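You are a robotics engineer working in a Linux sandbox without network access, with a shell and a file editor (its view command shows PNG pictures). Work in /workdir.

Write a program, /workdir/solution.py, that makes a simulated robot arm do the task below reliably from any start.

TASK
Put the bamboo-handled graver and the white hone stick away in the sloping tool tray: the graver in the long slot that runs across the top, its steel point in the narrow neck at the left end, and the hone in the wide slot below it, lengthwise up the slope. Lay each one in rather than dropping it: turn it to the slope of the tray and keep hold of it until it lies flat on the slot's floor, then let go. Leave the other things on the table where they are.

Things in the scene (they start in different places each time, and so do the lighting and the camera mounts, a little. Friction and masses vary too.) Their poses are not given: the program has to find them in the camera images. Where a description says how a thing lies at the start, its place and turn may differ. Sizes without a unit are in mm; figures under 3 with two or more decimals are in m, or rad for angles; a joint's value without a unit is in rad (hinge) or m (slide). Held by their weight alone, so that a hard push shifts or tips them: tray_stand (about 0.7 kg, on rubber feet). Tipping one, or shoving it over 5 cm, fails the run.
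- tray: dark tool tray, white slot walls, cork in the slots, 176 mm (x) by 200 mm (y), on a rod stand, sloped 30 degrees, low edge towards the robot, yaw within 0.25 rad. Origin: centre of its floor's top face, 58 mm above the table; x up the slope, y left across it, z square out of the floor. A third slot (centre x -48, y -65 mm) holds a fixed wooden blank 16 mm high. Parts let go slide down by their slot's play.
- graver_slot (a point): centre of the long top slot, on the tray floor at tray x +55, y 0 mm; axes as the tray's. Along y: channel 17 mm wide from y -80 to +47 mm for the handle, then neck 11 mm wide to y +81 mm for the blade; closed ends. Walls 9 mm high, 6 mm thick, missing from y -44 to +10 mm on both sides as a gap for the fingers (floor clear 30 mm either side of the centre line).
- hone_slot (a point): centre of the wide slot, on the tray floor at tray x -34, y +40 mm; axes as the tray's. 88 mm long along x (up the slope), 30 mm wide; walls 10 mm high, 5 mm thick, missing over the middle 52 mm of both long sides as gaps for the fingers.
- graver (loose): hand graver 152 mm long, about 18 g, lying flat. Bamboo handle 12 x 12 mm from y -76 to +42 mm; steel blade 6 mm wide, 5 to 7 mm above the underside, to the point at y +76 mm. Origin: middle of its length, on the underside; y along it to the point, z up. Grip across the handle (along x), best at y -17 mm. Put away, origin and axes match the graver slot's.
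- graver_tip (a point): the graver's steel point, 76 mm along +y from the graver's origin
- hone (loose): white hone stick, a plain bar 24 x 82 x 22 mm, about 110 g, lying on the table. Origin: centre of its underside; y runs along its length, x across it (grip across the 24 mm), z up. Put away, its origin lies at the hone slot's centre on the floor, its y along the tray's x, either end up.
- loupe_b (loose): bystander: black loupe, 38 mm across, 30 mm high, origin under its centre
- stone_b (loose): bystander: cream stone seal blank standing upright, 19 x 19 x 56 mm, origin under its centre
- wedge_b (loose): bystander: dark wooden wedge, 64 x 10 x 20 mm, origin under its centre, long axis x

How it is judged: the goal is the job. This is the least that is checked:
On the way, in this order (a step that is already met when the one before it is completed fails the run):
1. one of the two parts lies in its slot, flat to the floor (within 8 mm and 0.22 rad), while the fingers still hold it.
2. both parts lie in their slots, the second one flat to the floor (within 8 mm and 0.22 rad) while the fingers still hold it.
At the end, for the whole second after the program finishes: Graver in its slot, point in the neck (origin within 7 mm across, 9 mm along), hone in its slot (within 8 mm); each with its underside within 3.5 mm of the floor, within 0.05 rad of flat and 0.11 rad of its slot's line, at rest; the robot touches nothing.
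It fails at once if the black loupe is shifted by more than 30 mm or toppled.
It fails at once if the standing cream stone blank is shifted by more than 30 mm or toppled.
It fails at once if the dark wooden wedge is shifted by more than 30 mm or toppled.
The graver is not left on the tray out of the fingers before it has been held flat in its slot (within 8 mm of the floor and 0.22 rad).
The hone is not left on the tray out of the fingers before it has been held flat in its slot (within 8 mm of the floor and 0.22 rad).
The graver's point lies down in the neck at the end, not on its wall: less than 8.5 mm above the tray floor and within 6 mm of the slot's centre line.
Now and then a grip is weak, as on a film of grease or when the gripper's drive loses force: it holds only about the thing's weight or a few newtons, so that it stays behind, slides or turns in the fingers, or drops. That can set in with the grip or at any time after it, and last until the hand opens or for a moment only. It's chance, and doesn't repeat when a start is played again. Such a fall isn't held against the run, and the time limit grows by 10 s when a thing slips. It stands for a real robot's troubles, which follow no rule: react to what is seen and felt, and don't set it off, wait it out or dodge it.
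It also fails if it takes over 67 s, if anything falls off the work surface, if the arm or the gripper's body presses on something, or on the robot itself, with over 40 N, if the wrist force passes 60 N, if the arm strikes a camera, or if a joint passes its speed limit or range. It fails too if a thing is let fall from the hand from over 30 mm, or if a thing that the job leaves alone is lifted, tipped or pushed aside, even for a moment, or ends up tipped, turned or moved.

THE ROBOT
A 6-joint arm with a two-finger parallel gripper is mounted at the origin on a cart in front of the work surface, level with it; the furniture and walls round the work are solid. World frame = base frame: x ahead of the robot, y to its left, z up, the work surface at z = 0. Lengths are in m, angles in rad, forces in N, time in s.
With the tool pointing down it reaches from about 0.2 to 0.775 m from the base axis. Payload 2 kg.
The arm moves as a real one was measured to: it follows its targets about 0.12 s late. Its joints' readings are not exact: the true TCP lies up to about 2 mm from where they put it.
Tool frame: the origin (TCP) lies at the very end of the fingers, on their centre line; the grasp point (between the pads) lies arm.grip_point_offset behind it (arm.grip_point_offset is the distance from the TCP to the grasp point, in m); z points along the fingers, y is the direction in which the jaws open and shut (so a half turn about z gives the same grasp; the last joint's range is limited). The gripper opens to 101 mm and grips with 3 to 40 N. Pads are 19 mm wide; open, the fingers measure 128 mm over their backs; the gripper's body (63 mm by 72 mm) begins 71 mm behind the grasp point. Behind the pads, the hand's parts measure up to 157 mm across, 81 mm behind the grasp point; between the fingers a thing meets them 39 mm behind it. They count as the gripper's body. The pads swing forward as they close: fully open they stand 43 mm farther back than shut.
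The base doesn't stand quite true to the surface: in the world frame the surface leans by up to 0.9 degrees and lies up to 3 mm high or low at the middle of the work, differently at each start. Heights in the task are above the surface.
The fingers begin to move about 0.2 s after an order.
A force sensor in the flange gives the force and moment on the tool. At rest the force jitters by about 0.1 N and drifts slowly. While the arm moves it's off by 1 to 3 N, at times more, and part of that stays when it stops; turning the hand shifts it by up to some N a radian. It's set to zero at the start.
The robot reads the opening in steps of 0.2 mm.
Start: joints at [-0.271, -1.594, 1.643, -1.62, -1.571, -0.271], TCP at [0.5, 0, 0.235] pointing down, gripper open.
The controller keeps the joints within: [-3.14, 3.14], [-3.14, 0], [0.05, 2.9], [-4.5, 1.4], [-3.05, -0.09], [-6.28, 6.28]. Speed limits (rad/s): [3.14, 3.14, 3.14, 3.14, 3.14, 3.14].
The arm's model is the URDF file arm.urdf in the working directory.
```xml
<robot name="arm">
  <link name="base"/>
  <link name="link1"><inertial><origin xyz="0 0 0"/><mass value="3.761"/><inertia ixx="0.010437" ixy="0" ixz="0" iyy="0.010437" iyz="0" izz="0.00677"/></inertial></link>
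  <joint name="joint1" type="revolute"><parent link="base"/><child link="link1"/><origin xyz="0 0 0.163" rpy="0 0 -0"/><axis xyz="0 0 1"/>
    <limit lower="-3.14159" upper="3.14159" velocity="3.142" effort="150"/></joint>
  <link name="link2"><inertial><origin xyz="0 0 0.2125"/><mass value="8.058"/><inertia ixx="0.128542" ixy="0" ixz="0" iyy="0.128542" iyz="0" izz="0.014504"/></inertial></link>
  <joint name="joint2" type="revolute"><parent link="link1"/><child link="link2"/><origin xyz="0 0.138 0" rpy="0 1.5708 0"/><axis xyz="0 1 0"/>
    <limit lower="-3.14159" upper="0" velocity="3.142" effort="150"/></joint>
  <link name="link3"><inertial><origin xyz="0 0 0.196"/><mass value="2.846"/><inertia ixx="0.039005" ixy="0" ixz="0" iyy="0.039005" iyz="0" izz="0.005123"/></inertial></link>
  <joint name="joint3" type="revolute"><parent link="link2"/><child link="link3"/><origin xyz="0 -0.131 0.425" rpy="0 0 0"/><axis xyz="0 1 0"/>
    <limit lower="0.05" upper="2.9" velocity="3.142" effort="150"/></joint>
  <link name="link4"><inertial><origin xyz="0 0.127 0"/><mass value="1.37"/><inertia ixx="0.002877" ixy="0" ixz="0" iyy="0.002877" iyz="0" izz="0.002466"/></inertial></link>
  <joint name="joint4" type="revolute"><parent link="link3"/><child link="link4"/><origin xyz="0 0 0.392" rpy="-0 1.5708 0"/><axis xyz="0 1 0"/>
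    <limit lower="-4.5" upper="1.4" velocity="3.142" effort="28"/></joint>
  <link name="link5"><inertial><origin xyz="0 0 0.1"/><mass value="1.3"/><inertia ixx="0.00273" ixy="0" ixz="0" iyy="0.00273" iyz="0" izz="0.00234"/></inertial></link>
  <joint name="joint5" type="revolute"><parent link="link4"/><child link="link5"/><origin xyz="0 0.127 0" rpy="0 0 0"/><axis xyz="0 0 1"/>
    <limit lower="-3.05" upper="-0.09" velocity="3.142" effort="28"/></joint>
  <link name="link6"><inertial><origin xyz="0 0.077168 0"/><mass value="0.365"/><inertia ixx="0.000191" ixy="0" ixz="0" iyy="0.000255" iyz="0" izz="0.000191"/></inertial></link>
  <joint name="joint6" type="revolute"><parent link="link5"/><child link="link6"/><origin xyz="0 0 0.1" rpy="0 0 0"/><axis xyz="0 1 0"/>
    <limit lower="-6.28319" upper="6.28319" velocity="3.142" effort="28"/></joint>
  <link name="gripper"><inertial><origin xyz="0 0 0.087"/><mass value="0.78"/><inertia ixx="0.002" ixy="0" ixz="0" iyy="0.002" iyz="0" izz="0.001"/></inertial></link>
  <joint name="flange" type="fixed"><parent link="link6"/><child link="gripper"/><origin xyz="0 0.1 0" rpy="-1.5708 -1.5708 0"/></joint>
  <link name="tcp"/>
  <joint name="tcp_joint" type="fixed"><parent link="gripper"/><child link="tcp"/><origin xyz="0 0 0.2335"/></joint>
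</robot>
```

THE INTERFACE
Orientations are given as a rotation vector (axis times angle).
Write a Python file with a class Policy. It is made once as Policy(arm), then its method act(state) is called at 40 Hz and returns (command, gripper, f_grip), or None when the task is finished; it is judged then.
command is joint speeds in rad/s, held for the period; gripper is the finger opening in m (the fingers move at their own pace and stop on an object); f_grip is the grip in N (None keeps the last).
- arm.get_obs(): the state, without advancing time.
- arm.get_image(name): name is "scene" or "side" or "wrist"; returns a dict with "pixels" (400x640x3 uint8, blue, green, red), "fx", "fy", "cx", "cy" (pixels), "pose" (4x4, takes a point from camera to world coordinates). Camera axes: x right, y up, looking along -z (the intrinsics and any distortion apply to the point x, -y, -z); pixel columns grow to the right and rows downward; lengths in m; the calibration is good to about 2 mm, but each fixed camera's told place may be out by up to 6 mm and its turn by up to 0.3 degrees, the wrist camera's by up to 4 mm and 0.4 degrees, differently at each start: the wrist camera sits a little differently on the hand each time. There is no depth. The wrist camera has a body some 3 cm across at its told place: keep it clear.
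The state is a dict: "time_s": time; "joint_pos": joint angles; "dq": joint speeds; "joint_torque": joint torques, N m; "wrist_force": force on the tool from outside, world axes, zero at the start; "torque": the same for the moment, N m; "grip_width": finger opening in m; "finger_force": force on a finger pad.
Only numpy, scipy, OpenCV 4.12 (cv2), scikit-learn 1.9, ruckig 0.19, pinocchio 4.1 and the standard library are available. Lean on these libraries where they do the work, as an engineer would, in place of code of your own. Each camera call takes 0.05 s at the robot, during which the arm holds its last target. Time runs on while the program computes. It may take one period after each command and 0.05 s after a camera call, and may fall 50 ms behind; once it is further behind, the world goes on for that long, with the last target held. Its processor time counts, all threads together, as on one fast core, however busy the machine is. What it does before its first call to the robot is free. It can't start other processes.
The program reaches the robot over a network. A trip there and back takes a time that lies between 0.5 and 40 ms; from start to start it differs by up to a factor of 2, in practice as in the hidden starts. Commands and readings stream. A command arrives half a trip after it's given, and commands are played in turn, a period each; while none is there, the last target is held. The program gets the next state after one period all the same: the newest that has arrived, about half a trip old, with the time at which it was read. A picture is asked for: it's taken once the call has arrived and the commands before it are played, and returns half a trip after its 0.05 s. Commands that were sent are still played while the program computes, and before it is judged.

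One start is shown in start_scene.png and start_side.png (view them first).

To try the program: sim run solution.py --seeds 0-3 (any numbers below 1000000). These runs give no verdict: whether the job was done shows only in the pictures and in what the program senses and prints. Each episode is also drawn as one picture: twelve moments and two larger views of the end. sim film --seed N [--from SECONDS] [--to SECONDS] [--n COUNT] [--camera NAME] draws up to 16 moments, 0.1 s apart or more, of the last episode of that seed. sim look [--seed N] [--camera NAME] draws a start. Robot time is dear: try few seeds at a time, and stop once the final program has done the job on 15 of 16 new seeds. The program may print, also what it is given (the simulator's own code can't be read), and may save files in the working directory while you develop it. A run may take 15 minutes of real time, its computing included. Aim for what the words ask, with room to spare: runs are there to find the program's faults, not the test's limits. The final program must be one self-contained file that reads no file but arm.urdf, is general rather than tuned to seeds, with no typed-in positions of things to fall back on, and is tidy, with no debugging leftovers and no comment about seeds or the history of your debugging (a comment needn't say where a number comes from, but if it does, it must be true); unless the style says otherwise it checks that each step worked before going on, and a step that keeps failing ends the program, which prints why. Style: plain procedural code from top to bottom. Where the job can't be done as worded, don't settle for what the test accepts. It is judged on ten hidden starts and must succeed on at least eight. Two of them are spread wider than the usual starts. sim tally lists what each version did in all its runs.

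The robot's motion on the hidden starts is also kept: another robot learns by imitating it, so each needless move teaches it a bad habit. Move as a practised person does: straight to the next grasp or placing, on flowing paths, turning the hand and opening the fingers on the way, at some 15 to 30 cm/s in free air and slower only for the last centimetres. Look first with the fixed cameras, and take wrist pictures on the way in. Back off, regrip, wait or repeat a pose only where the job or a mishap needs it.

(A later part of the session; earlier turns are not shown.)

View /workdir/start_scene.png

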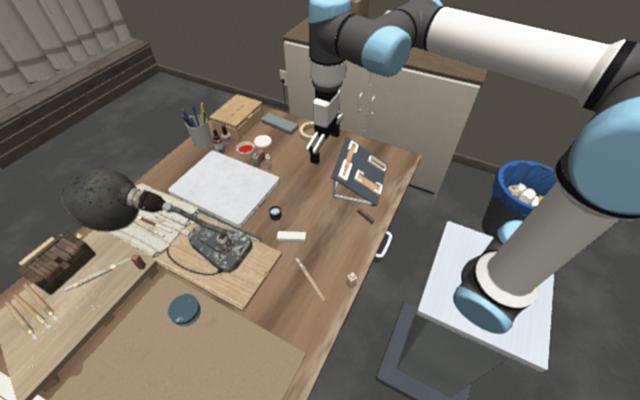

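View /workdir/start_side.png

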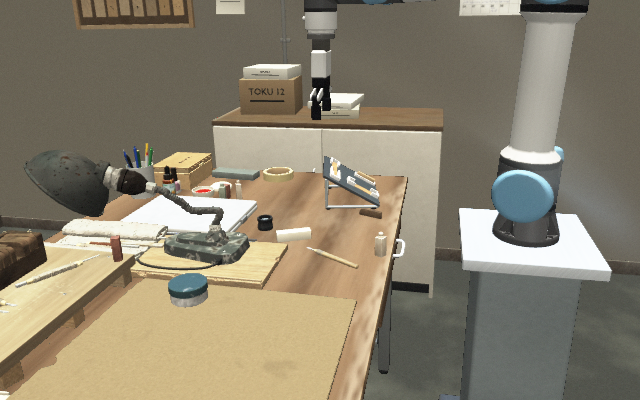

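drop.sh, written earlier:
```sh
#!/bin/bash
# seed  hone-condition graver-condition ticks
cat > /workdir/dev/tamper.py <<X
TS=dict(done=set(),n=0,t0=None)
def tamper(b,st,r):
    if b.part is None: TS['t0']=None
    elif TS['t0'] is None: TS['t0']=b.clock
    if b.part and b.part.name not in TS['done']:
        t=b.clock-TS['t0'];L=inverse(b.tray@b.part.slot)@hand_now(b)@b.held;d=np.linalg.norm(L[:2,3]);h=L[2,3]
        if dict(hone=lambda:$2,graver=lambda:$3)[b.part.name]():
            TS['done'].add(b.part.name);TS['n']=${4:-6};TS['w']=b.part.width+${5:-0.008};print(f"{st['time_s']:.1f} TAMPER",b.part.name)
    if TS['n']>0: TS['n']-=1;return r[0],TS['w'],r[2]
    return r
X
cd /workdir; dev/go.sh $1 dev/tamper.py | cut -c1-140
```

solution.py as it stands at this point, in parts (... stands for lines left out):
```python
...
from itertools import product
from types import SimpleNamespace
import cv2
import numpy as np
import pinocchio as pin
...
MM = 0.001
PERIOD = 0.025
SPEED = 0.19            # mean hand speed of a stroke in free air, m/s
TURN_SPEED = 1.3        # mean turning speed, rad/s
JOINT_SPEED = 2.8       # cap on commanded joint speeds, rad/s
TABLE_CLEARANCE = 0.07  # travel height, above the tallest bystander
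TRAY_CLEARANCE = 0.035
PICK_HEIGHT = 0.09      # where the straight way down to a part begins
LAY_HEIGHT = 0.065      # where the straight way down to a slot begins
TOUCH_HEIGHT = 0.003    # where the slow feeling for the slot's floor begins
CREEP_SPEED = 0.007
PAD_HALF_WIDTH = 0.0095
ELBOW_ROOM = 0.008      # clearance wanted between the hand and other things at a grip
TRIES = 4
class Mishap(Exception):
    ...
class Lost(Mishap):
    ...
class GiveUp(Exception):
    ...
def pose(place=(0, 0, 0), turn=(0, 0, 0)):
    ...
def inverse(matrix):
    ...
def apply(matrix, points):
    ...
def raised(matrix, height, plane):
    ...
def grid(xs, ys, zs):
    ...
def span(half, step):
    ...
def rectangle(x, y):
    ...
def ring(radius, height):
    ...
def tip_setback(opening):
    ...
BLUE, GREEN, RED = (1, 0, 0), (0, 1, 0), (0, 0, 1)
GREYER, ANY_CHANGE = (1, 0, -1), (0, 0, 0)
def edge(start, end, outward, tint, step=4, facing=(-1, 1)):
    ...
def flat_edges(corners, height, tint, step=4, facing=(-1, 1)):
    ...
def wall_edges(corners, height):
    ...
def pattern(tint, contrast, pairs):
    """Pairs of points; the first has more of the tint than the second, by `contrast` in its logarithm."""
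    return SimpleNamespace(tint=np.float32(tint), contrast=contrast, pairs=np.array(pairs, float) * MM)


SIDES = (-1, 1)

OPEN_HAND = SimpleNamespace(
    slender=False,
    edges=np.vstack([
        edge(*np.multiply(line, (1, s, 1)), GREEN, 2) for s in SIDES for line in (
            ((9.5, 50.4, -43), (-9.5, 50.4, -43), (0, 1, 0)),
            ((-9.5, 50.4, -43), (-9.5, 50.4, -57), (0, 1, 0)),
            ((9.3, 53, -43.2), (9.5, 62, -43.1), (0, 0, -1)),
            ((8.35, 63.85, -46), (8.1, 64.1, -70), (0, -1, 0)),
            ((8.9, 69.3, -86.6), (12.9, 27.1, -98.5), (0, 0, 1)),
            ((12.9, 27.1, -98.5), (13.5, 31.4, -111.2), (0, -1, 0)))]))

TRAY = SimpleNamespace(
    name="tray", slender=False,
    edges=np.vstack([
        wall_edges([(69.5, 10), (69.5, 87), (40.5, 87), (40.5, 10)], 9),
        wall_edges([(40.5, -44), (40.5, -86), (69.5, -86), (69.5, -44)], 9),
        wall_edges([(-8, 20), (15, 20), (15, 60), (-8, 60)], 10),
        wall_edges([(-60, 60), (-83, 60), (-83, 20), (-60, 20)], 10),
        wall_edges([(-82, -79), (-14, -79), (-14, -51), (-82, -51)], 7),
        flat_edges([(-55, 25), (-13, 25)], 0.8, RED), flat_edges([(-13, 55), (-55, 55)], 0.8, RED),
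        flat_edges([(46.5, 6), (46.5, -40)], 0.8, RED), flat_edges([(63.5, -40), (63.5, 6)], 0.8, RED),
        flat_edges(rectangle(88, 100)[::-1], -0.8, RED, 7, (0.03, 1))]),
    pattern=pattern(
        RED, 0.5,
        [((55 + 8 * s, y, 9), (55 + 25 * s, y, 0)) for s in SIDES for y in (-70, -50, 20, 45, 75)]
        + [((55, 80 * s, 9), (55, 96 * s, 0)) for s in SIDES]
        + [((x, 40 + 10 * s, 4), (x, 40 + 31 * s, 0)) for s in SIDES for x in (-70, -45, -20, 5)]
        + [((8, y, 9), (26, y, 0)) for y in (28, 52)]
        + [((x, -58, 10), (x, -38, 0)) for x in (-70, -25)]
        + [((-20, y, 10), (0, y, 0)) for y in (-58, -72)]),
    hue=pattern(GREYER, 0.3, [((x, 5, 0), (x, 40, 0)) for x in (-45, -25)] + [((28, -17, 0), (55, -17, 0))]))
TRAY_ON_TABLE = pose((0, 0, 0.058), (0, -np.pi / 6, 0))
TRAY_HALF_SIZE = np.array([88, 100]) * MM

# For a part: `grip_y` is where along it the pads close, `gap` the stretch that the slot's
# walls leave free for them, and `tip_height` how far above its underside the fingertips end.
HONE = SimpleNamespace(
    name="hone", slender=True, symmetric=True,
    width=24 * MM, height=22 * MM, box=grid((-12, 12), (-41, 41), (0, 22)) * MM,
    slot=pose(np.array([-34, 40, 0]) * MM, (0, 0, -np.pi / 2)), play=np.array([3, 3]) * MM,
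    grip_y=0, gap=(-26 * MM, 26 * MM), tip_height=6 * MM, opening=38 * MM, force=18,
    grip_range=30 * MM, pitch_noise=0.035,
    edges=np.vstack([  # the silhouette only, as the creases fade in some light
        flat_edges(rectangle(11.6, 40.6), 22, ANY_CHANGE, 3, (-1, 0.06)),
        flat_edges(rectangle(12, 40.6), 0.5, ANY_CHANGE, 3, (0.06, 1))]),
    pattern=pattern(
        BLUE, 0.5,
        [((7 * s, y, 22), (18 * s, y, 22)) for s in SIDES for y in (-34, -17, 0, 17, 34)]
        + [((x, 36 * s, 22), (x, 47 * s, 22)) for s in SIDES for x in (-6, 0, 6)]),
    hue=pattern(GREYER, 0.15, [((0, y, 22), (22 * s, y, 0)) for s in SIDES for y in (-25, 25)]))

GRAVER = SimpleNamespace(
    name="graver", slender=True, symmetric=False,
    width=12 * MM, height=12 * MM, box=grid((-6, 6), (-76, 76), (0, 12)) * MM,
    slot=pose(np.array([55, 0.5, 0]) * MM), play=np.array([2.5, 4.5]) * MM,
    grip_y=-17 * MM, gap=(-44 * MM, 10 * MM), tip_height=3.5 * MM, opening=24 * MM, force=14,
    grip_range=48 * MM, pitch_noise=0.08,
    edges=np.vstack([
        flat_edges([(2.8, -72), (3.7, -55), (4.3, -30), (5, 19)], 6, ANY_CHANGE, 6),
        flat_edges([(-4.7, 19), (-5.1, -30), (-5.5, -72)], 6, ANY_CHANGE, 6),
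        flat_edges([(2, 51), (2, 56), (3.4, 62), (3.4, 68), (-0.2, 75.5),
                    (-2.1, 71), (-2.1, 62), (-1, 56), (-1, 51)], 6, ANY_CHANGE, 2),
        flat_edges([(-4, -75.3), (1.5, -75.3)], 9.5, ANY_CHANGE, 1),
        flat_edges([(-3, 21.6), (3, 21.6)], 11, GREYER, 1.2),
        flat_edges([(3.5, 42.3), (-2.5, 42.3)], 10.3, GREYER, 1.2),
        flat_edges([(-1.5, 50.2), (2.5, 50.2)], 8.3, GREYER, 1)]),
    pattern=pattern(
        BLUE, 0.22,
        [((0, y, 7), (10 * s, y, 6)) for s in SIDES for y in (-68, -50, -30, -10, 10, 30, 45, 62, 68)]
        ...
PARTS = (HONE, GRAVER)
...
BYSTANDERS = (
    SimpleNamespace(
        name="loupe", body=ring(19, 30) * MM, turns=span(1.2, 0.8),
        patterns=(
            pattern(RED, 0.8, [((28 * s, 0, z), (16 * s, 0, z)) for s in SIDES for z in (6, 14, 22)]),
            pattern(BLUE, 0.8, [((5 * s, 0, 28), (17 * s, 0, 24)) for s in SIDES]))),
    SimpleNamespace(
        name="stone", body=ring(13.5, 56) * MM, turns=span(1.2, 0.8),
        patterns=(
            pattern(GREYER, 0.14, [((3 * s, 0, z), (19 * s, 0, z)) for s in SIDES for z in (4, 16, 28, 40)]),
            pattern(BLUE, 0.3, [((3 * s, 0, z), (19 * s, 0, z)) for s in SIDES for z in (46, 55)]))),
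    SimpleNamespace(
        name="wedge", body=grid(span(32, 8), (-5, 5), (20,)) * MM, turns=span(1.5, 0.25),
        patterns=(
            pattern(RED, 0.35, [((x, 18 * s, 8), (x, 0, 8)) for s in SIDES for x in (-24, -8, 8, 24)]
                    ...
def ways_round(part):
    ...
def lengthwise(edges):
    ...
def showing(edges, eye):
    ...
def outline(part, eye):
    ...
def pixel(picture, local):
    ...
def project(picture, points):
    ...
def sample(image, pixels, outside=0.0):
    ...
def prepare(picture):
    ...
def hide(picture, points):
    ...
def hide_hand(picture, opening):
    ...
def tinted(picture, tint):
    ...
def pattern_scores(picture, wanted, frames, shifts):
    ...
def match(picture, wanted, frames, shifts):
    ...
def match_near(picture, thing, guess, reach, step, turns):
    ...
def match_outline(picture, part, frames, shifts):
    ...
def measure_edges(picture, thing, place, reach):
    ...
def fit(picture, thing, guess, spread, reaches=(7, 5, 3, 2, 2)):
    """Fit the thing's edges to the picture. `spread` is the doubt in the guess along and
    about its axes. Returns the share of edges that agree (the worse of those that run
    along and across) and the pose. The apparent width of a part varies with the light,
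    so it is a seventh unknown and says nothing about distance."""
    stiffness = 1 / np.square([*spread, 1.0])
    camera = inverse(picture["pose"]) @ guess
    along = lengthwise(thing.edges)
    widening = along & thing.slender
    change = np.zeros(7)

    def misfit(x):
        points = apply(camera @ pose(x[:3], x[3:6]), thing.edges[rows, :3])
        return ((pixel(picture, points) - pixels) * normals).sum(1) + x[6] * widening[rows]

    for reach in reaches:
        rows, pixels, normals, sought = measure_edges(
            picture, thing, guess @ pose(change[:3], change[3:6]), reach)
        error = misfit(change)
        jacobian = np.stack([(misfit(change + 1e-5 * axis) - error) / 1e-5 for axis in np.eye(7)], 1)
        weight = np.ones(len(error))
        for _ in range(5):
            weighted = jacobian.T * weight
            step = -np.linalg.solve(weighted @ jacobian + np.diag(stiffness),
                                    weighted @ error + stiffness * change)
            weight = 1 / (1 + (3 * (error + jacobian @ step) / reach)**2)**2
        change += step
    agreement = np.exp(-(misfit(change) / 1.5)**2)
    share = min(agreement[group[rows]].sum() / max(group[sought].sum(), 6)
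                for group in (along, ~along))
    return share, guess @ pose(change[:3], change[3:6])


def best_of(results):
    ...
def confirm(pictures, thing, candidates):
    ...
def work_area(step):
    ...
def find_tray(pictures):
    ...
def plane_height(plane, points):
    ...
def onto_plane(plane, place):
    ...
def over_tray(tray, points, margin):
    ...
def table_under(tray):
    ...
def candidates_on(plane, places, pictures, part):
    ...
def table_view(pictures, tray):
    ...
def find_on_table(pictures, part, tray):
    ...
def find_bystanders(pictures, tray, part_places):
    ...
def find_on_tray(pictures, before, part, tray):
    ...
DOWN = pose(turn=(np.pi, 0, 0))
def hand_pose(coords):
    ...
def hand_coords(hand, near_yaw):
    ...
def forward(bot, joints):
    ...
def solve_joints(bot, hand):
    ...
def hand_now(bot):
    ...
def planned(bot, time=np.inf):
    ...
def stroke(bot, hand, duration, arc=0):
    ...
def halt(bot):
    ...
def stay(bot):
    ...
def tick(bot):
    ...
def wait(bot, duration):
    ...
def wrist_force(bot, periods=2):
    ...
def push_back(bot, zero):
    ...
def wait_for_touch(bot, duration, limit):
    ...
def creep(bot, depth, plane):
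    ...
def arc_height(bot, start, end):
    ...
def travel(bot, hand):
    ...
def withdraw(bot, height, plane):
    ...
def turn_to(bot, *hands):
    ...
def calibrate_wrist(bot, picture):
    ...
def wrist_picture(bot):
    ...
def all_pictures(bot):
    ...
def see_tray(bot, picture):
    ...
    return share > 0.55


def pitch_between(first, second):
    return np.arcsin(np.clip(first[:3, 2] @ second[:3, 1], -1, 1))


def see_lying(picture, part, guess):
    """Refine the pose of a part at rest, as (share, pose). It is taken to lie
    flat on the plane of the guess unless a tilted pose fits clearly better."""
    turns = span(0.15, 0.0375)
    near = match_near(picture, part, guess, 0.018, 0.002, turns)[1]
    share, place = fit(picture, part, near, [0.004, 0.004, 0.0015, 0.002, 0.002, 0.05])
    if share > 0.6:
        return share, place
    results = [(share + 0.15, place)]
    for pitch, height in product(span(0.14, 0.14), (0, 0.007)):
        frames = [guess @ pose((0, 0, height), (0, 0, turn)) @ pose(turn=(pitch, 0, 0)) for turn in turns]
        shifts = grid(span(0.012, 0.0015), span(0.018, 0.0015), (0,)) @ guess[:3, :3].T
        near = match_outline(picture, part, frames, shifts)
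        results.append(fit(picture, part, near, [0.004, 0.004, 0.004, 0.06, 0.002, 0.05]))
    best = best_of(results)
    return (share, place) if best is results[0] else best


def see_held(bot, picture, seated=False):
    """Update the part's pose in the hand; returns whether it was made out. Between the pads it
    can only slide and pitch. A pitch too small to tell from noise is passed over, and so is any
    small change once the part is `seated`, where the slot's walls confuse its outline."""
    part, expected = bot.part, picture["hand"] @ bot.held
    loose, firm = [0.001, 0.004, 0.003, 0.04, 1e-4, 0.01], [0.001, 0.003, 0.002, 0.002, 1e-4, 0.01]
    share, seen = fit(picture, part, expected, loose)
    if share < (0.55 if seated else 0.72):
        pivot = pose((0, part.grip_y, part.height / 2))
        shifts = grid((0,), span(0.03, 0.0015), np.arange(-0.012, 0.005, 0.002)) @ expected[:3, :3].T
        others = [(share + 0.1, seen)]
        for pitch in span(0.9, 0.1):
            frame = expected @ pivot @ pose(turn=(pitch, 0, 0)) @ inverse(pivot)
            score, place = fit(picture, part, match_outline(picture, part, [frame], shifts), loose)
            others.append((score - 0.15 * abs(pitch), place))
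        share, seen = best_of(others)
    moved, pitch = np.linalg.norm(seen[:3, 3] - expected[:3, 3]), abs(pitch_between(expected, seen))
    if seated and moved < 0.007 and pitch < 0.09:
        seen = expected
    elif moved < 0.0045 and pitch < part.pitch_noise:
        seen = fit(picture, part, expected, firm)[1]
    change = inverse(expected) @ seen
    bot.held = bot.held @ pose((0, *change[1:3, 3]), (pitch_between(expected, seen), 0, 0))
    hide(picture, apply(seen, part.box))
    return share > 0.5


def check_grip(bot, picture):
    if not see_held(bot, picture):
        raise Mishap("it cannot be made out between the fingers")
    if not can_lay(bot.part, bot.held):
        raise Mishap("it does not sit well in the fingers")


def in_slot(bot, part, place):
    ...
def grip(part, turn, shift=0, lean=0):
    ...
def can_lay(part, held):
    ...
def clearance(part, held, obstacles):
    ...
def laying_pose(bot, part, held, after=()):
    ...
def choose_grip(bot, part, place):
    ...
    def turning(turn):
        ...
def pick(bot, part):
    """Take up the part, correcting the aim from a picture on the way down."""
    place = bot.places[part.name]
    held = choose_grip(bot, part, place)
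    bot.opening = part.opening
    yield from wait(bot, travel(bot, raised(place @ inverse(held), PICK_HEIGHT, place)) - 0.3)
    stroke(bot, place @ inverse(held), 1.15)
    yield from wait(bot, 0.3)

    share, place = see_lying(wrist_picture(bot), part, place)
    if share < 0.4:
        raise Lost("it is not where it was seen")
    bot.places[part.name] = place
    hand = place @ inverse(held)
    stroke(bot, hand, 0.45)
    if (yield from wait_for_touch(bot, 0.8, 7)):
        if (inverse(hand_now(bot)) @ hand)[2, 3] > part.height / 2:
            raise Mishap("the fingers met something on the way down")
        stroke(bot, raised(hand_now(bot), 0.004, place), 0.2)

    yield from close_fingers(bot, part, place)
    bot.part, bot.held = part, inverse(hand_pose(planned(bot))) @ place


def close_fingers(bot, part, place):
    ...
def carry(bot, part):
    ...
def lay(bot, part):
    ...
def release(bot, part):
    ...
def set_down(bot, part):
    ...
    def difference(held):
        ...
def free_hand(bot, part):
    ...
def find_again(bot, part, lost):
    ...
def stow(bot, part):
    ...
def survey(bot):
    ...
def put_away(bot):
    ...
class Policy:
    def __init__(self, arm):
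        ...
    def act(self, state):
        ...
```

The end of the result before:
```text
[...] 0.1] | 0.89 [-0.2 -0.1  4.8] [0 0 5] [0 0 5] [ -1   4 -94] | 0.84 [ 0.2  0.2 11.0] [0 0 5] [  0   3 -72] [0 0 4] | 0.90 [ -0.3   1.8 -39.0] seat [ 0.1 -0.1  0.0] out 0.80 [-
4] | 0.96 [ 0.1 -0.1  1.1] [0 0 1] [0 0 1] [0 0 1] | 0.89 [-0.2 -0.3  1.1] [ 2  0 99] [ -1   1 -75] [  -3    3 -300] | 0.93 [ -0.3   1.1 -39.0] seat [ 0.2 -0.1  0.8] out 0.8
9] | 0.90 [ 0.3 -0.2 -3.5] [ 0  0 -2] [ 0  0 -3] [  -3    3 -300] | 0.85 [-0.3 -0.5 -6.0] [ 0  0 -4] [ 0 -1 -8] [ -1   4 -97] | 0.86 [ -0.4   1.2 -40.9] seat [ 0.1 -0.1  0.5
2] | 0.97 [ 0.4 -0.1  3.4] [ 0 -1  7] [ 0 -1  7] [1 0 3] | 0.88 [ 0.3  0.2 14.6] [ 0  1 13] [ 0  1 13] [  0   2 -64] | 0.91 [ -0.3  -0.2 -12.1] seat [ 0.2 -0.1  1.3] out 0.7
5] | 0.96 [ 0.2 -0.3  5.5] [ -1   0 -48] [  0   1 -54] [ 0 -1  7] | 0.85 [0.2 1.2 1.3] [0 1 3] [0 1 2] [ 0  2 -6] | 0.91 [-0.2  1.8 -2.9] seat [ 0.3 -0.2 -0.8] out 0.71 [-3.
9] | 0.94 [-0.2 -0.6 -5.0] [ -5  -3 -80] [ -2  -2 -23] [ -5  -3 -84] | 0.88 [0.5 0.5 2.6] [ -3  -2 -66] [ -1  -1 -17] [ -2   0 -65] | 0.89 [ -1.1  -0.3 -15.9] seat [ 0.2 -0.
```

```bash
cd /workdir; python - <<'E'
s=open('solution.py').read()
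def rep(a,b,n=1):
    global s
    assert s.count(a)>=1,a
    s=s.replace(a,b)
rep("    slender=False,\n","    width_noise=0.01,\n");rep('name="tray", slender=False,','name="tray", width_noise=0.01,')
rep('name="hone", slender=True,','name="hone", width_noise=0.05,');rep('name="graver", slender=True,','name="graver", width_noise=0.15,')
rep("np.square([*spread, 1.0])","np.square([*spread, thing.width_noise])")
rep("    widening = along & thing.slender\n","");rep("widening[rows]","along[rows]")
rep('''The apparent width of a part varies with the light,
    so it is a seventh unknown and says nothing about distance."""''','''A thing's apparent width varies with the light,
    so that is a seventh unknown, in pixels."""''')
rep('''    share, seen = fit(picture, part, expected, loose)
    if share < (0.55 if seated else 0.72):''','''    share, seen = fit(picture, part, expected, loose)
    if share < 0.55 or not (seated or share > 0.72 and slight(part, expected, seen)):''')
rep('''        others = [(share + 0.1, seen)]''','''        others = [(share + 0.1 * slight(part, expected, seen), seen)]''')
rep('''            score, place = fit(picture, part, match_outline(picture, part, [frame], shifts), loose)
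            others.append((score - 0.15 * abs(pitch), place))
        share, seen = best_of(others)
    moved, pitch = np.linalg.norm(seen[:3, 3] - expected[:3, 3]), abs(pitch_between(expected, seen))
    if seated and moved < 0.007 and pitch < 0.09:
        seen = expected
    elif moved < 0.0045 and pitch < part.pitch_noise:
''','''            others.append(fit(picture, part, match_outline(picture, part, [frame], shifts), loose))
        share, seen = fit(picture, part, best_of(others)[1], loose)
    if seated and slight(part, expected, seen, 1.7):
        seen = expected
    elif slight(part, expected, seen):
''')
rep("def see_lying(",'''def slight(part, first, second, leeway=1):
    """Whether two poses of a held part differ by no more than noise might make them."""
    return (np.linalg.norm(first[:3, 3] - second[:3, 3]) < 0.0045 * leeway
            and abs(pitch_between(first, second)) < part.pitch_noise * leeway)


def see_lying(''')
rep("pitch_noise=0.08","pitch_noise=0.06")
open('solution.py','w').write(s)
E
python dev/replay.py hone o | cut -c9-230;  python dev/replay.py graver o | cut -c9-230
```

```text
 lying 0.98 [ 0.7 -0.4] | 0.99 [ 0.4 -1.0 10.9] [ 1 -1 17] [   7   -6 -121] [   7   -6 -121] | 0.99 [ 0.5 -0.8 15.8] [ 1 -1 21] [ 1 -1 21] [ 1 -1 20] | 0.89 [-1.8  1.3 47.3] seat [-0.4 -1.3  0.2] out 0.95 [-0.6 -3.5  0.2]
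 lying 0.98 [-0.6  0.6] | 0.99 [-0.0  0.4 14.3] [ 0  0 18] [ 0  0 19] [ 0  0 18] | 0.99 [ 0.3 -0.5 13.9] [ 0 -1 19] [ 0 -1 18] [ 0 -1 19] | 0.93 [-1.4  1.3 32.2] seat [-0.3 -1.1 -0.0] out 0.93 [-0.6 -3.7  0.2]
 lying 0.99 [-0.0 -0.0] | 0.99 [ 0.3 -0.9 12.5] [ 0 -1 18] [ 0 -1 17] [ 0 -1 17] | 0.99 [ 0.7 -1.1 21.5] [ 1 -1 29] [ 1 -1 30] [ 1 -1 30] | 0.93 [-1.6  1.1 41.5] seat [-0.2 -1.2  0.4] out 0.90 [-0.3 -3.6  0.4]
 lying 0.98 [ 0.1 -0.4] | 0.99 [0.3 0.2 9.6] [ 0  0 11] [0 0 9] [0 0 9] | 0.98 [ 0.3 -0.6 17.1] [ 0 -1 25] [ 0 -1 25] [ 0 -1 26] | 0.95 [-0.7  0.8 18.3] seat [-0.0 -0.0  0.3] out 0.89 [-0.4 -3.2  0.6]
 lying 0.97 [ 2.6 -2.7] | 0.99 [ 0.3 -0.6  3.4] [   7   -6 -120] [   7   -6 -115] [   7   -6 -117] | 1.00 [ 0.2 -0.4  8.5] [ 0 -1 13] [ 0 -1 13] [ 0 -1 14] | 0.94 [-1.8  1.6 43.1] seat [-0.4 -1.4  0.5] out 0.93 [-0.6 -3.9 
 lying 0.94 [-0.4  0.5] | 0.99 [-0.3  2.1 19.5] [   6   -2 -116] [   6   -2 -116] [   6   -2 -116] | 1.00 [ 0.3 -0.3 12.7] [ 0 -1 19] [ 0  0 17] [ 0  0 18] | 0.91 [-0.9  0.6 18.2] seat [-0.2 -0.2  0.6] out 0.94 [ 0.4 -3.5 
 lying 0.98 [0.4 1.1] | 0.99 [ 0.2 -0.7 17.9] [   7   -5 -120] [   7   -5 -119] [   7   -5 -119] | 0.96 [ 0.7 -0.9 14.5] [ 1 -1 21] [ 1 -1 21] [ 1 -1 21] | 0.92 [-2.1  1.8 56.0] seat [-0.5 -1.7  0.4] out 0.95 [-0.6 -3.9  0
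 lying 0.97 [-0.1  0.6] | 0.95 [ 0.3 -0.3 25.4] [   7   -6 -113] [ 0 -1 32] [ 1 -1 40] | 0.91 [ 0.6 -1.0 20.8] [   8   -6 -112] [   8   -6 -114] [   8   -6 -113] | 0.93 [-1.5  1.4 36.1] seat [-0.2 -1.0  0.5] out 0.92 [-0.6
 lying 0.99 [ 0.8 -0.9] | 0.99 [ 0.9 -1.1 10.5] [ 1 -1 14] [ 1 -1 14] [ 1 -1 14] | 0.98 [ 0.5 -0.9 21.4] [ 1 -1 29] [ 1 -1 30] [ 1 -1 30] | 0.95 [-1.1  1.5 29.3] seat [ 0.2 -0.8  0.1] out 0.89 [-0.1 -3.8  0.3]
 lying 0.98 [ 0.3 -0.7] | 0.98 [ 0.5 -0.9  7.1] [ 1 -1 11] [ 1 -1 11] [ 1 -1 10] | 0.99 [ 0.4 -0.7 15.3] [ 1 -1 21] [ 1 -1 21] [ 1 -1 20] | 0.95 [-1.3  0.9 38.9] seat [-0.3 -1.0 -0.2] out 0.95 [-0.6 -3.5 -0.1]
 lying 0.98 [-0.1 -0.1] | 0.98 [ 0.3 -0.7 12.5] [   7   -6 -125] [   7   -6 -125] [   7   -6 -124] | 0.99 [ 0.8 -1.3 18.3] [ 1 -2 26] [ 1 -2 25] [ 1 -2 25] | 0.95 [-1.9  1.4 49.6] seat [-0.3 -1.2  0.3] out 0.83 [-0.2 -3.4 
 lying 1.00 [0.6 0.3] | 0.99 [ 0.3 -0.2  7.0] [ 0 -1 12] [ 0 -1 13] [ 0 -1 13] | 0.99 [ 0.2 -0.4  8.9] [ 0 -1 13] [ 0 -1 12] [ 0 -1 13] | 0.81 [ 0.5 -0.4  1.6] seat [0.5 0.8 1.9] out 0.79 [ 0.6 -4.3  1.9]
 lying 0.92 [ 0.5 -1.0] | 1.00 [ 0.8 -1.2  9.5] [  9   3 200] [   8   -6 -126] [   8   -7 -121] | 0.99 [ 0.3 -0.6 12.6] [ 0 -1 16] [ 0 -1 19] [ 0 -1 19] | 0.86 [-1.4  1.2 37.4] seat [ 0.2 -0.8 -0.1] out 0.93 [ 0.3 -3.4 -0.
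 lying 0.97 [-0.1  0.2] | 0.99 [ 0.5 -0.6 26.4] [ 1 -1 39] [   8   -6 -113] [   8   -6 -108] | 0.89 [ 0.4 -3.3 20.1] [   7   -8 -119] [   7   -9 -117] [ 1 -4 49] | 0.90 [-2.0  1.5 35.2] seat [-0.1 -1.3  0.9] out 0.89 [-0.3
 lying 0.60 [1.2 0.0] | 0.99 [ 0.1 -1.5 14.2] [   7   -6 -113] [  2  -3 -13] [  2  -3 -13] | 0.99 [ 0.8 -1.2 17.4] [ 1 -1 27] [ 1 -1 27] [ 1 -2 28] | 0.84 [-3.0  2.6 54.5] seat [-1.1 -2.5  1.2] out 0.63 [-1.0 -4.5  1.2]
 lying 0.89 [-0.5 -1.3] | 0.91 [-0.1  1.2 -5.0] [   5   -2 -120] [   5   -2 -120] [   5   -2 -123] | 1.00 [-1.2  1.1 15.0] [-1  1 17] [-1  1 17] [-1  1 17] | 0.94 [-1.5  1.4 42.0] seat [-0.1 -0.8 -0.0] out 0.93 [-0.4 -3.6 
 lying 0.84 [0.0 0.1] | 0.91 [0.1 0.0 1.0] [  -1    3 -103] [  0   1 -48] [  0   2 -62] | 0.86 [ 0.5  0.5 24.4] [ 0  1 19] [ 0  1 17] [ 0  1 16] | 0.86 [-0.2 -0.4 -3.3] seat [ 0.2 -0.1  1.0] out 0.77 [-1.9 -0.2  0.9]
 lying 0.78 [0.1 0.8] | 0.85 [ 0.2 -0.0 -4.8] [  0   0 -17] [  0   0 -15] [  0   3 -77] | 0.88 [0.1 0.3 1.8] [0 1 3] [0 1 3] [0 1 2] | 0.90 [ -0.4   1.2 -36.1] seat [ 0.1 -0.1  0.7] out 0.73 [-3.1 -0.4  0.8]
 lying 0.83 [-0.1  0.3] | 0.91 [ 0.0 -1.0 -8.6] [  0  -1 -11] [  0  -1 -12] [  0  -1 -11] | 0.89 [0.2 0.2 3.7] [0 0 4] [0 0 3] [0 0 4] | 0.93 [ -0.4   1.0 -30.7] seat [ 0.1 -0.1  1.2] out 0.74 [-3.0 -0.3  1.2]
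 lying 0.94 [-0.0  0.8] | 0.93 [-0.2 -1.5 -1.8] [ -1  -1 -44] [ 0 -2  8] [ 0 -2 -1] | 0.89 [0.1 0.6 1.4] [ -1   3 -67] [  0   2 -54] [ 0  1 -7] | 0.93 [-0.1 -0.2 -1.9] seat [ 0.2 -0.1  0.6] out 0.73 [-2.8 -0.3  0.7]
 lying 0.84 [0.1 0.5] | 0.90 [0.1 0.0 4.4] [  0   1 -14] [  0   1 -30] [  0   1 -30] | 0.85 [0.3 0.9 9.2] [ 0  1 11] [ 0  1 11] [  0   4 -82] | 0.92 [ -0.4   1.3 -38.2] seat [ 0.1 -0.0  0.6] out 0.78 [-2.9  0.1  0.7]
 lying 0.92 [-0.2  0.6] | 0.94 [-0.1 -1.0 -1.7] [ 0 -1 -2] [ 0 -1 -2] [  0  -1 -11] | 0.85 [ 0.2 -0.0 14.1] [ 0  0 18] [ 0  0 18] [ 0  0 11] | 0.91 [ -0.2   0.2 -12.9] seat [ 0.1 -0.2  0.6] out 0.71 [-2.7 -0.2  0.8]
 lying 0.93 [-0.1  0.3] | 0.94 [-0.4 -0.5 -3.3] [ -1   0 -43] [ 0 -1 -3] [-1 -1 -8] | 0.87 [0.1 0.2 7.4] [0 0 7] [  0   2 -56] [  0   2 -59] | 0.90 [ -0.2   0.3 -13.1] seat [ 0.2 -0.2  0.1] out 0.79 [-2.2 -0.1  0.2]
 lying 0.76 [-0.0  0.6] | 0.88 [-0.1  0.1 -5.9] [  -1    3 -105] [ -3  -9 -58] [  0   1 -28] | 0.90 [0.3 0.9 6.8] [ 0  1 -3] [ 0  1 -3] [ 0  1 -5] | 0.90 [-0.1 -0.4  5.2] seat [ 0.1 -0.1  1.3] out 0.79 [-3.2 -0.2  1.4]
 lying 0.77 [ 0.0 -0.0] | 0.88 [-0.2 -0.6 -5.8] [  -1    3 -113] [  -1    3 -115] [ 0 -2 -1] | 0.92 [0.1 0.3 5.8] [0 0 1] [ 0  1 -3] [ 0  1 -1] | 0.90 [ -0.3  -0.1 -13.2] seat [ 0.1 -0.1  0.9] out 0.83 [-2.0 -0.0  0.8]
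 lying 0.92 [-0.1  0.2] | 0.92 [ -0.2  -1.5 -10.7] [  0  -2 -18] [ 0 -2 -2] [  0  -2 -18] | 0.84 [ 0.1 -0.1 15.1] [ 0  0 20] [  0   3 -63] [  0   3 -69] | 0.91 [-0.3 -0.6 -2.1] seat [ 0.1 -0.0  1.1] out 0.72 [-2.2 -0.2  1.
 lying 0.94 [-0.0 -0.3] | 0.89 [-0.3 -0.3  1.6] [0 0 1] [0 0 1] [ -1   3 -87] | 0.84 [ 0.3  0.6 12.6] [0 1 5] [0 1 7] [0 1 7] | 0.90 [ -0.4   1.3 -40.7] seat [0.1 0.0 0.4] out 0.71 [-2.2  0.1  0.5]
 lying 0.91 [-0.0  0.4] | 0.94 [-0.1 -0.6 -3.2] [ 0 -1 -5] [ 0 -1 -5] [ 0 -1 -5] | 0.76 [-0.0 -0.0  6.0] [ 2  0 98] [ -1   2 -69] [ -1   3 -78] | 0.93 [ -0.3   1.1 -39.1] seat [ 0.2 -0.1  0.7] out 0.73 [-2.6  0.0  1.0]
 lying 0.93 [0.0 0.8] | 0.90 [ 0.2 -0.5 -7.0] [ 0 -1 -9] [  0  -1 -10] [   0    3 -106] | 0.86 [-0.3 -0.7 -1.9] [  0   0 -13] [  0  -1 -14] [  0  -1 -13] | 0.87 [ -0.5   1.1 -42.2] seat [ 0.1 -0.1  0.4] out 0.81 [-2.3 -0.1
 lying 0.89 [-0.0  0.1] | 0.97 [ 0.3 -0.2  1.1] [ 0  0 -3] [ 0  0 -3] [ 0  0 -9] | 0.88 [ 0.4  0.4 15.6] [ 0  1 13] [ 0  1 13] [ 0  1 11] | 0.91 [ -0.3  -0.2 -12.1] seat [ 0.2 -0.1  1.3] out 0.69 [-3.1 -0.6  1.4]
 lying 0.96 [-0.0  0.4] | 0.96 [ 0.1 -0.6  2.0] [  0   1 -38] [  0   1 -47] [ 0 -1 -4] | 0.84 [0.3 1.5 6.0] [ 0  1 13] [ 0  1 14] [  0   2 -14] | 0.91 [-0.2  1.7 -3.8] seat [ 0.3 -0.2 -0.8] out 0.74 [-2.1 -0.6 -0.7]
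 lying 0.82 [-0.1  0.5] | 0.93 [-0.6 -1.0 -9.5] [ -4  -3 -76] [ -4  -3 -79] [ -4  -3 -79] | 0.88 [0.5 0.5 2.7] [ -3  -1 -56] [ -2   0 -45] [ -1   0 -36] | 0.88 [ -1.2  -0.4 -17.6] seat [ 0.2 -0.1  1.5] out 0.77 [-3.1 -0.3
```

```bash
cd /workdir; python - <<'E'
s=open('solution.py').read()
def rep(a,b,n=1):
    global s
    assert s.count(a)>=1,a
    s=s.replace(a,b)
rep('name="hone", width_noise=0.05,','name="hone", width_noise=1,');rep('name="graver", width_noise=0.15,','name="graver", width_noise=1,')
rep('''            others.append(fit(picture, part, match_outline(picture, part, [frame], shifts), loose))
''','''            score, place = fit(picture, part, match_outline(picture, part, [frame], shifts), loose)
            others.append((score - min(abs(pitch_between(expected, place)), 0.1), place))
''')
rep("others = [(share + 0.1 * slight(part, expected, seen), seen)]","others = [(share + (0.1 if slight(part, expected, seen) else -0.05), seen)]")
rep('''    if not can_lay(bot.part, bot.held):''','''    if abs(pitch_between(bot.first_held, bot.held)) > bot.part.pitch_noise:
        raise Mishap("it has turned in the fingers")
    if not can_lay(bot.part, bot.held):''')
rep("    bot.part, bot.held = part, inverse(hand_pose(planned(bot))) @ place\n","    bot.part = part\n    bot.held = bot.first_held = inverse(hand_pose(planned(bot))) @ place\n")
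rep("pitch_noise=0.06","pitch_noise=0.07");rep("pitch_noise=0.035","pitch_noise=0.04")
open('solution.py','w').write(s)
E
python dev/replay.py hone o | cut -c9-200 | head -8;  python dev/replay.py graver o | cut -c9-200 | head -8
dev/drop.sh 3 't>1.0' 't>0.3' 1 0.000 | grep -v find_on; dev/drop.sh 8 'd<0.01 and h<0.035' 't>1.3' 2 0.000 | grep -v find_on
```

```text
 lying 0.98 [0.4 0.5] | 0.99 [ 0.1 -0.4  0.9] [ 0 -1 12] [ 10 -11 -52] [ 11 -12 -49] | 0.99 [ 0.2 -0.2  1.9] [0 0 4] [ 0 -1  9] [0 0 1] | 0.95 [-2.3  2.2 25.5] seat [-0.4 -1.2  0.4] out 0.96 [
 lying 0.99 [-1.2  2.0] | 1.00 [-0.2  0.7  6.7] [ 0  0 13] [ 0  0 25] [0 1 4] | 1.00 [ 0.1 -0.1  2.5] [0 0 6] [0 0 5] [0 0 1] | 0.95 [-1.6  1.7 19.6] seat [-0.3 -1.0  0.2] out 0.92 [-0.5 -3.6 
 lying 0.99 [-0.1  0.4] | 0.99 [-0.0 -0.4  3.2] [ 0 -1 16] [ 0 -1 19] [ 0 -1 23] | 1.00 [ 0.3 -0.4  4.6] [ 1 -1 19] [ 1 -1 20] [ 1 -1 26] | 0.94 [-1.9  1.6 25.0] seat [-0.2 -1.1  0.6] out 0.90
 lying 0.99 [ 0.0 -0.2] | 0.99 [0.1 0.5 2.5] [ 0  1 -3] [ 0  1 -1] [ 0  1 -2] | 0.98 [-0.0 -0.0  4.9] [0 0 9] [ 0  0 10] [0 0 9] | 0.96 [-0.9  1.0  9.0] seat [-0.0  0.1  0.5] out 0.88 [-0.4 -3
 lying 0.97 [ 3.1 -3.9] | 0.99 [ 0.1 -0.2 -3.1] [  8  -8 -95] [ 10 -10 -57] [  9 -10 -61] | 1.00 [-0.0 -0.0 -0.0] [0 0 5] [0 0 5] [0 0 5] | 0.94 [-2.2  2.2 23.3] seat [-0.4 -1.3  0.7] out 0.93
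 lying 0.98 [-1.4  2.9] | 1.00 [-0.4  2.3 16.5] [ 1  0 82] [  9  -7 -50] [ 1  0 76] | 1.00 [ 0.1 -0.0  2.7] [0 0 8] [0 0 6] [0 0 5] | 0.92 [-1.0  0.8 10.6] seat [-0.2 -0.1  0.8] out 0.95 [ 0.4
 lying 0.98 [0.3 1.5] | 0.99 [-0.1 -0.1  6.3] [ 1 -3 77] [ 1 -3 71] [ 10 -11 -41] | 0.96 [ 0.4 -0.4  0.7] [ -1   2 -46] [ 1 -1  7] [ -1   2 -44] | 0.95 [-2.6  2.8 31.1] seat [-0.5 -1.6  0.7] o
 lying 0.99 [-0.4  1.2] | 0.96 [-0.2  0.5  8.6] [ 1 -2 66] [ 0  0 28] [ 1 -2 62] | 0.91 [ 0.2 -0.3  1.9] [   8   -7 -100] [ 2 -3 65] [ 10 -11 -49] | 0.94 [-1.8  1.8 20.7] seat [-0.2 -0.9  0.7]
 lying 0.90 [0.1 0.3] | 0.90 [ 0.3  0.4 11.4] [  -1    3 -104] [  0   2 -47] [  0   2 -59] | 0.86 [ 0.4  0.0 20.8] [ 0  0 14] [ 0  0 13] [  -1    5 -127] | 0.87 [-0.2 -0.3 -4.4] seat [ 0.2 -0.
 lying 0.88 [0.2 1.2] | 0.86 [0.5 0.1 8.7] [0 0 6] [0 0 8] [  -1    7 -211] | 0.88 [-0.1 -0.3 -0.5] [0 0 0] [ 0  0 -1] [ 0  0 -1] | 0.90 [ -0.4   1.4 -35.7] seat [ 0.1 -0.1  0.5] out 0.71 [-3.
 lying 0.88 [-0.0  0.4] | 0.93 [ 0.3 -0.4 -1.7] [ 0 -1 -4] [ 0 -1 -4] [ 0 -1 -4] | 0.88 [-0.0 -0.2 -0.1] [ 0  0 -1] [ 0  0 -2] [ 0  0 -1] | 0.93 [ -0.4   1.1 -30.0] seat [ 0.1 -0.1  1.2] out 0
 lying 0.95 [0.1 1.0] | 0.92 [-0.1 -1.4  4.4] [ -1  -1 -45] [ 0 -2 15] [ 0 -2  8] | 0.89 [-0.1  0.2 -2.3] [ 0  0 -2] [ 0  0 -5] [  0   0 -11] | 0.92 [-0.1 -0.1 -1.6] seat [ 0.2 -0.1  0.5] out 
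 lying 0.89 [0.1 0.6] | 0.90 [ -0.1   1.4 -28.9] [  0   2 -36] [  0   2 -36] [  0   2 -36] | 0.85 [0.2 0.7 7.6] [0 1 9] [0 1 9] [  0   4 -85] | 0.92 [ -0.3   1.4 -38.2] seat [ 0.1 -0.1  0.4] o
 lying 0.94 [-0.1  0.9] | 0.94 [ 0.0 -0.9  3.1] [ 0 -1  4] [ 0 -1  4] [ 0 -1 -5] | 0.87 [ 0.2 -0.1 13.6] [ 0  0 17] [ 0  0 15] [ 0  0 11] | 0.91 [ -0.2   0.1 -14.0] seat [ 0.1 -0.1  0.7] out 0
 lying 0.95 [0.0 0.6] | 0.95 [-0.2 -0.1  6.1] [ -1   0 -43] [ 0 -1 13] [ 0 -1 12] | 0.88 [-0.0 -0.3  5.8] [0 0 3] [0 0 2] [ -1   2 -63] | 0.90 [-0.1  0.4 -9.8] seat [ 0.2 -0.2  0.2] out 0.69 [
 lying 0.87 [0.0 0.7] | 0.91 [0.1 0.9 1.9] [  1  -8 106] [ 0 -1 10] [  0   1 -15] | 0.88 [0.2 0.4 6.3] [ 0  1 -3] [ 0  1 -3] [ 0  1 -5] | 0.89 [ 0.1 -0.3 10.5] seat [ 0.1 -0.0  1.8] out 0.81 [
seed 3: ran (17.68 s, 0.81 s of it while the program computed)
  peaks (forces smoothed over 0.04 s; joint_speed as a share of its limit): {'wrist_N': 12.22, 'joint_speed': 0.78}
  printed:
    0.0 choose_grip hone tcp [-0.  0.  4.] lean 0.00 [] 0
    1.8 see_lying hone 0.99 [ -0.2   1.4   2.  107.5  -0.4   5.4] [0.5, 0.98, 0.95] 7
    3.5 see_held True [  2.1  -4.5 -36.6] [0.98, 0.0, 0.0] 21
    4.1 TAMPER hone
    4.9 see_held True [  2.2  -5.7 -36.7] [0.95, 0.95] 2
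    4.9 see_tray [ 475.6 -212.2   53.6] [0.94] 1
    6.4 see_held True [  2.2  -5.7 -36.7] [0.96] 1
    6.4 in_slot True [-0.  -0.  -1.3] [0.96] [] 0
    7.2 in_slot True [-0.4 -3.6 -1.1] [0.5, 0.93] [] 0
    7.2 choose_grip graver tcp [  0.  -17.    2.8] lean -0.00 [] 0
    9.7 see_lying graver 0.87 [-1.9  3.1  1.3 -0.3  0.   2.6] [0.87] 1
    11.1 TAMPER graver
    11.3 see_held True [ 0.3 -0.5  0. ] [0.89, 0.9] 2
    14.1 see_held True [ 0.6 -1.8  0. ] [0.85, 0.83] 2
    14.1 see_tray [ 476.1 -212.4   54. ] [0.96] 1
    15.2 see_held True [ 0.6 -1.8  0. ] [0.9] 1
    15.2 in_slot True [ 0.2 -0.1  1.9] [0.9] [] 0
    16.0 in_slot True [-2.8 -0.5  1.7] [0.5, 0.77] [] 0
    LOG dev/log/16187362.pkl
seed 3 drawn, picture: /workdir/pics/film_49_3.png
1 run
seed 8: ran (24.48 s, 1.18 s of it while the program computed)
  peaks (forces smoothed over 0.04 s; joint_speed as a share of its limit): {'wrist_N': 38.21, 'joint_speed': 0.4}
  printed:
    0.0 choose_grip hone tcp [-0.  0.  4.] lean 0.00 [] 0
    2.8 see_lying hone 0.98 [ 5.2  2.8  1.   0.1 -0.  13.3] [0.98] 1
    4.5 see_held True [-0.   0.1  0. ] [0.96, 0.96] 2
    6.8 see_held True [ 0.2 -0.   0. ] [0.9, 0.9] 2
    6.8 see_tray [ 497.6 -163.8   57.3] [0.94] 1
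    7.2 TAMPER hone
    7.6 see_held True [ 0.2 -0.   0. ] [0.57] 1
    7.6 in_slot False [0.6 1.5 8.4] [0.57] [] 0
    Mishap with the hone: it slipped out of the fingers.
    9.1 see_lying hone 0.00 [ -9.5 -10.7   0.   -0.   -0.  -30.3] [0.0, 0.0, 0.0] 7
    10.8 choose_grip hone tcp [-0.  0.  4.] lean 0.00 [] 0
    12.2 see_lying hone 0.91 [13.1 -5.4 -0.  -0.   0.   3. ] [0.91] 1
    13.9 see_held True [-0.4 -0.1  0. ] [0.95, 0.95] 2
    14.5 see_held True [-0.2 -0.5  0. ] [0.97, 0.97] 2
    14.5 see_tray [ 499.8 -164.1   57. ] [0.94] 1
    15.7 see_held True [-0.2 -0.5  0. ] [0.97] 1
    15.7 in_slot True [ 0.  -0.   0.8] [0.97] [] 0
    16.5 in_slot True [-0.3 -3.1  0.9] [0.5, 0.91] [] 0
    16.5 choose_grip graver tcp [  0.  -17.    2.8] lean -0.00 [] 0
    17.9 see_lying graver 0.95 [ 0.8 -1.5  0.9 -0.2 -0.  12.6] [0.95] 1
    19.6 see_held True [-0.2 -0.3  0. ] [0.96, 0.96] 2
    20.4 TAMPER graver
    21.1 see_held True [ 0.5 -2.3  0. ] [0.93, 0.91] 2
    21.1 see_tray [ 500.4 -164.6   57.8] [0.96] 1
    22.0 see_held True [ 0.5 -2.3  0. ] [0.85] 1
    22.0 in_slot True [ 0.2 -0.1  3.3] [0.85] [] 0
    22.8 in_slot True [-3.1 -0.5  3.1] [0.53, 0.7] [] 0
    LOG dev/log/16212503.pkl
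seed 8 drawn, picture: /workdir/pics/film_50_8.png
1 run
```

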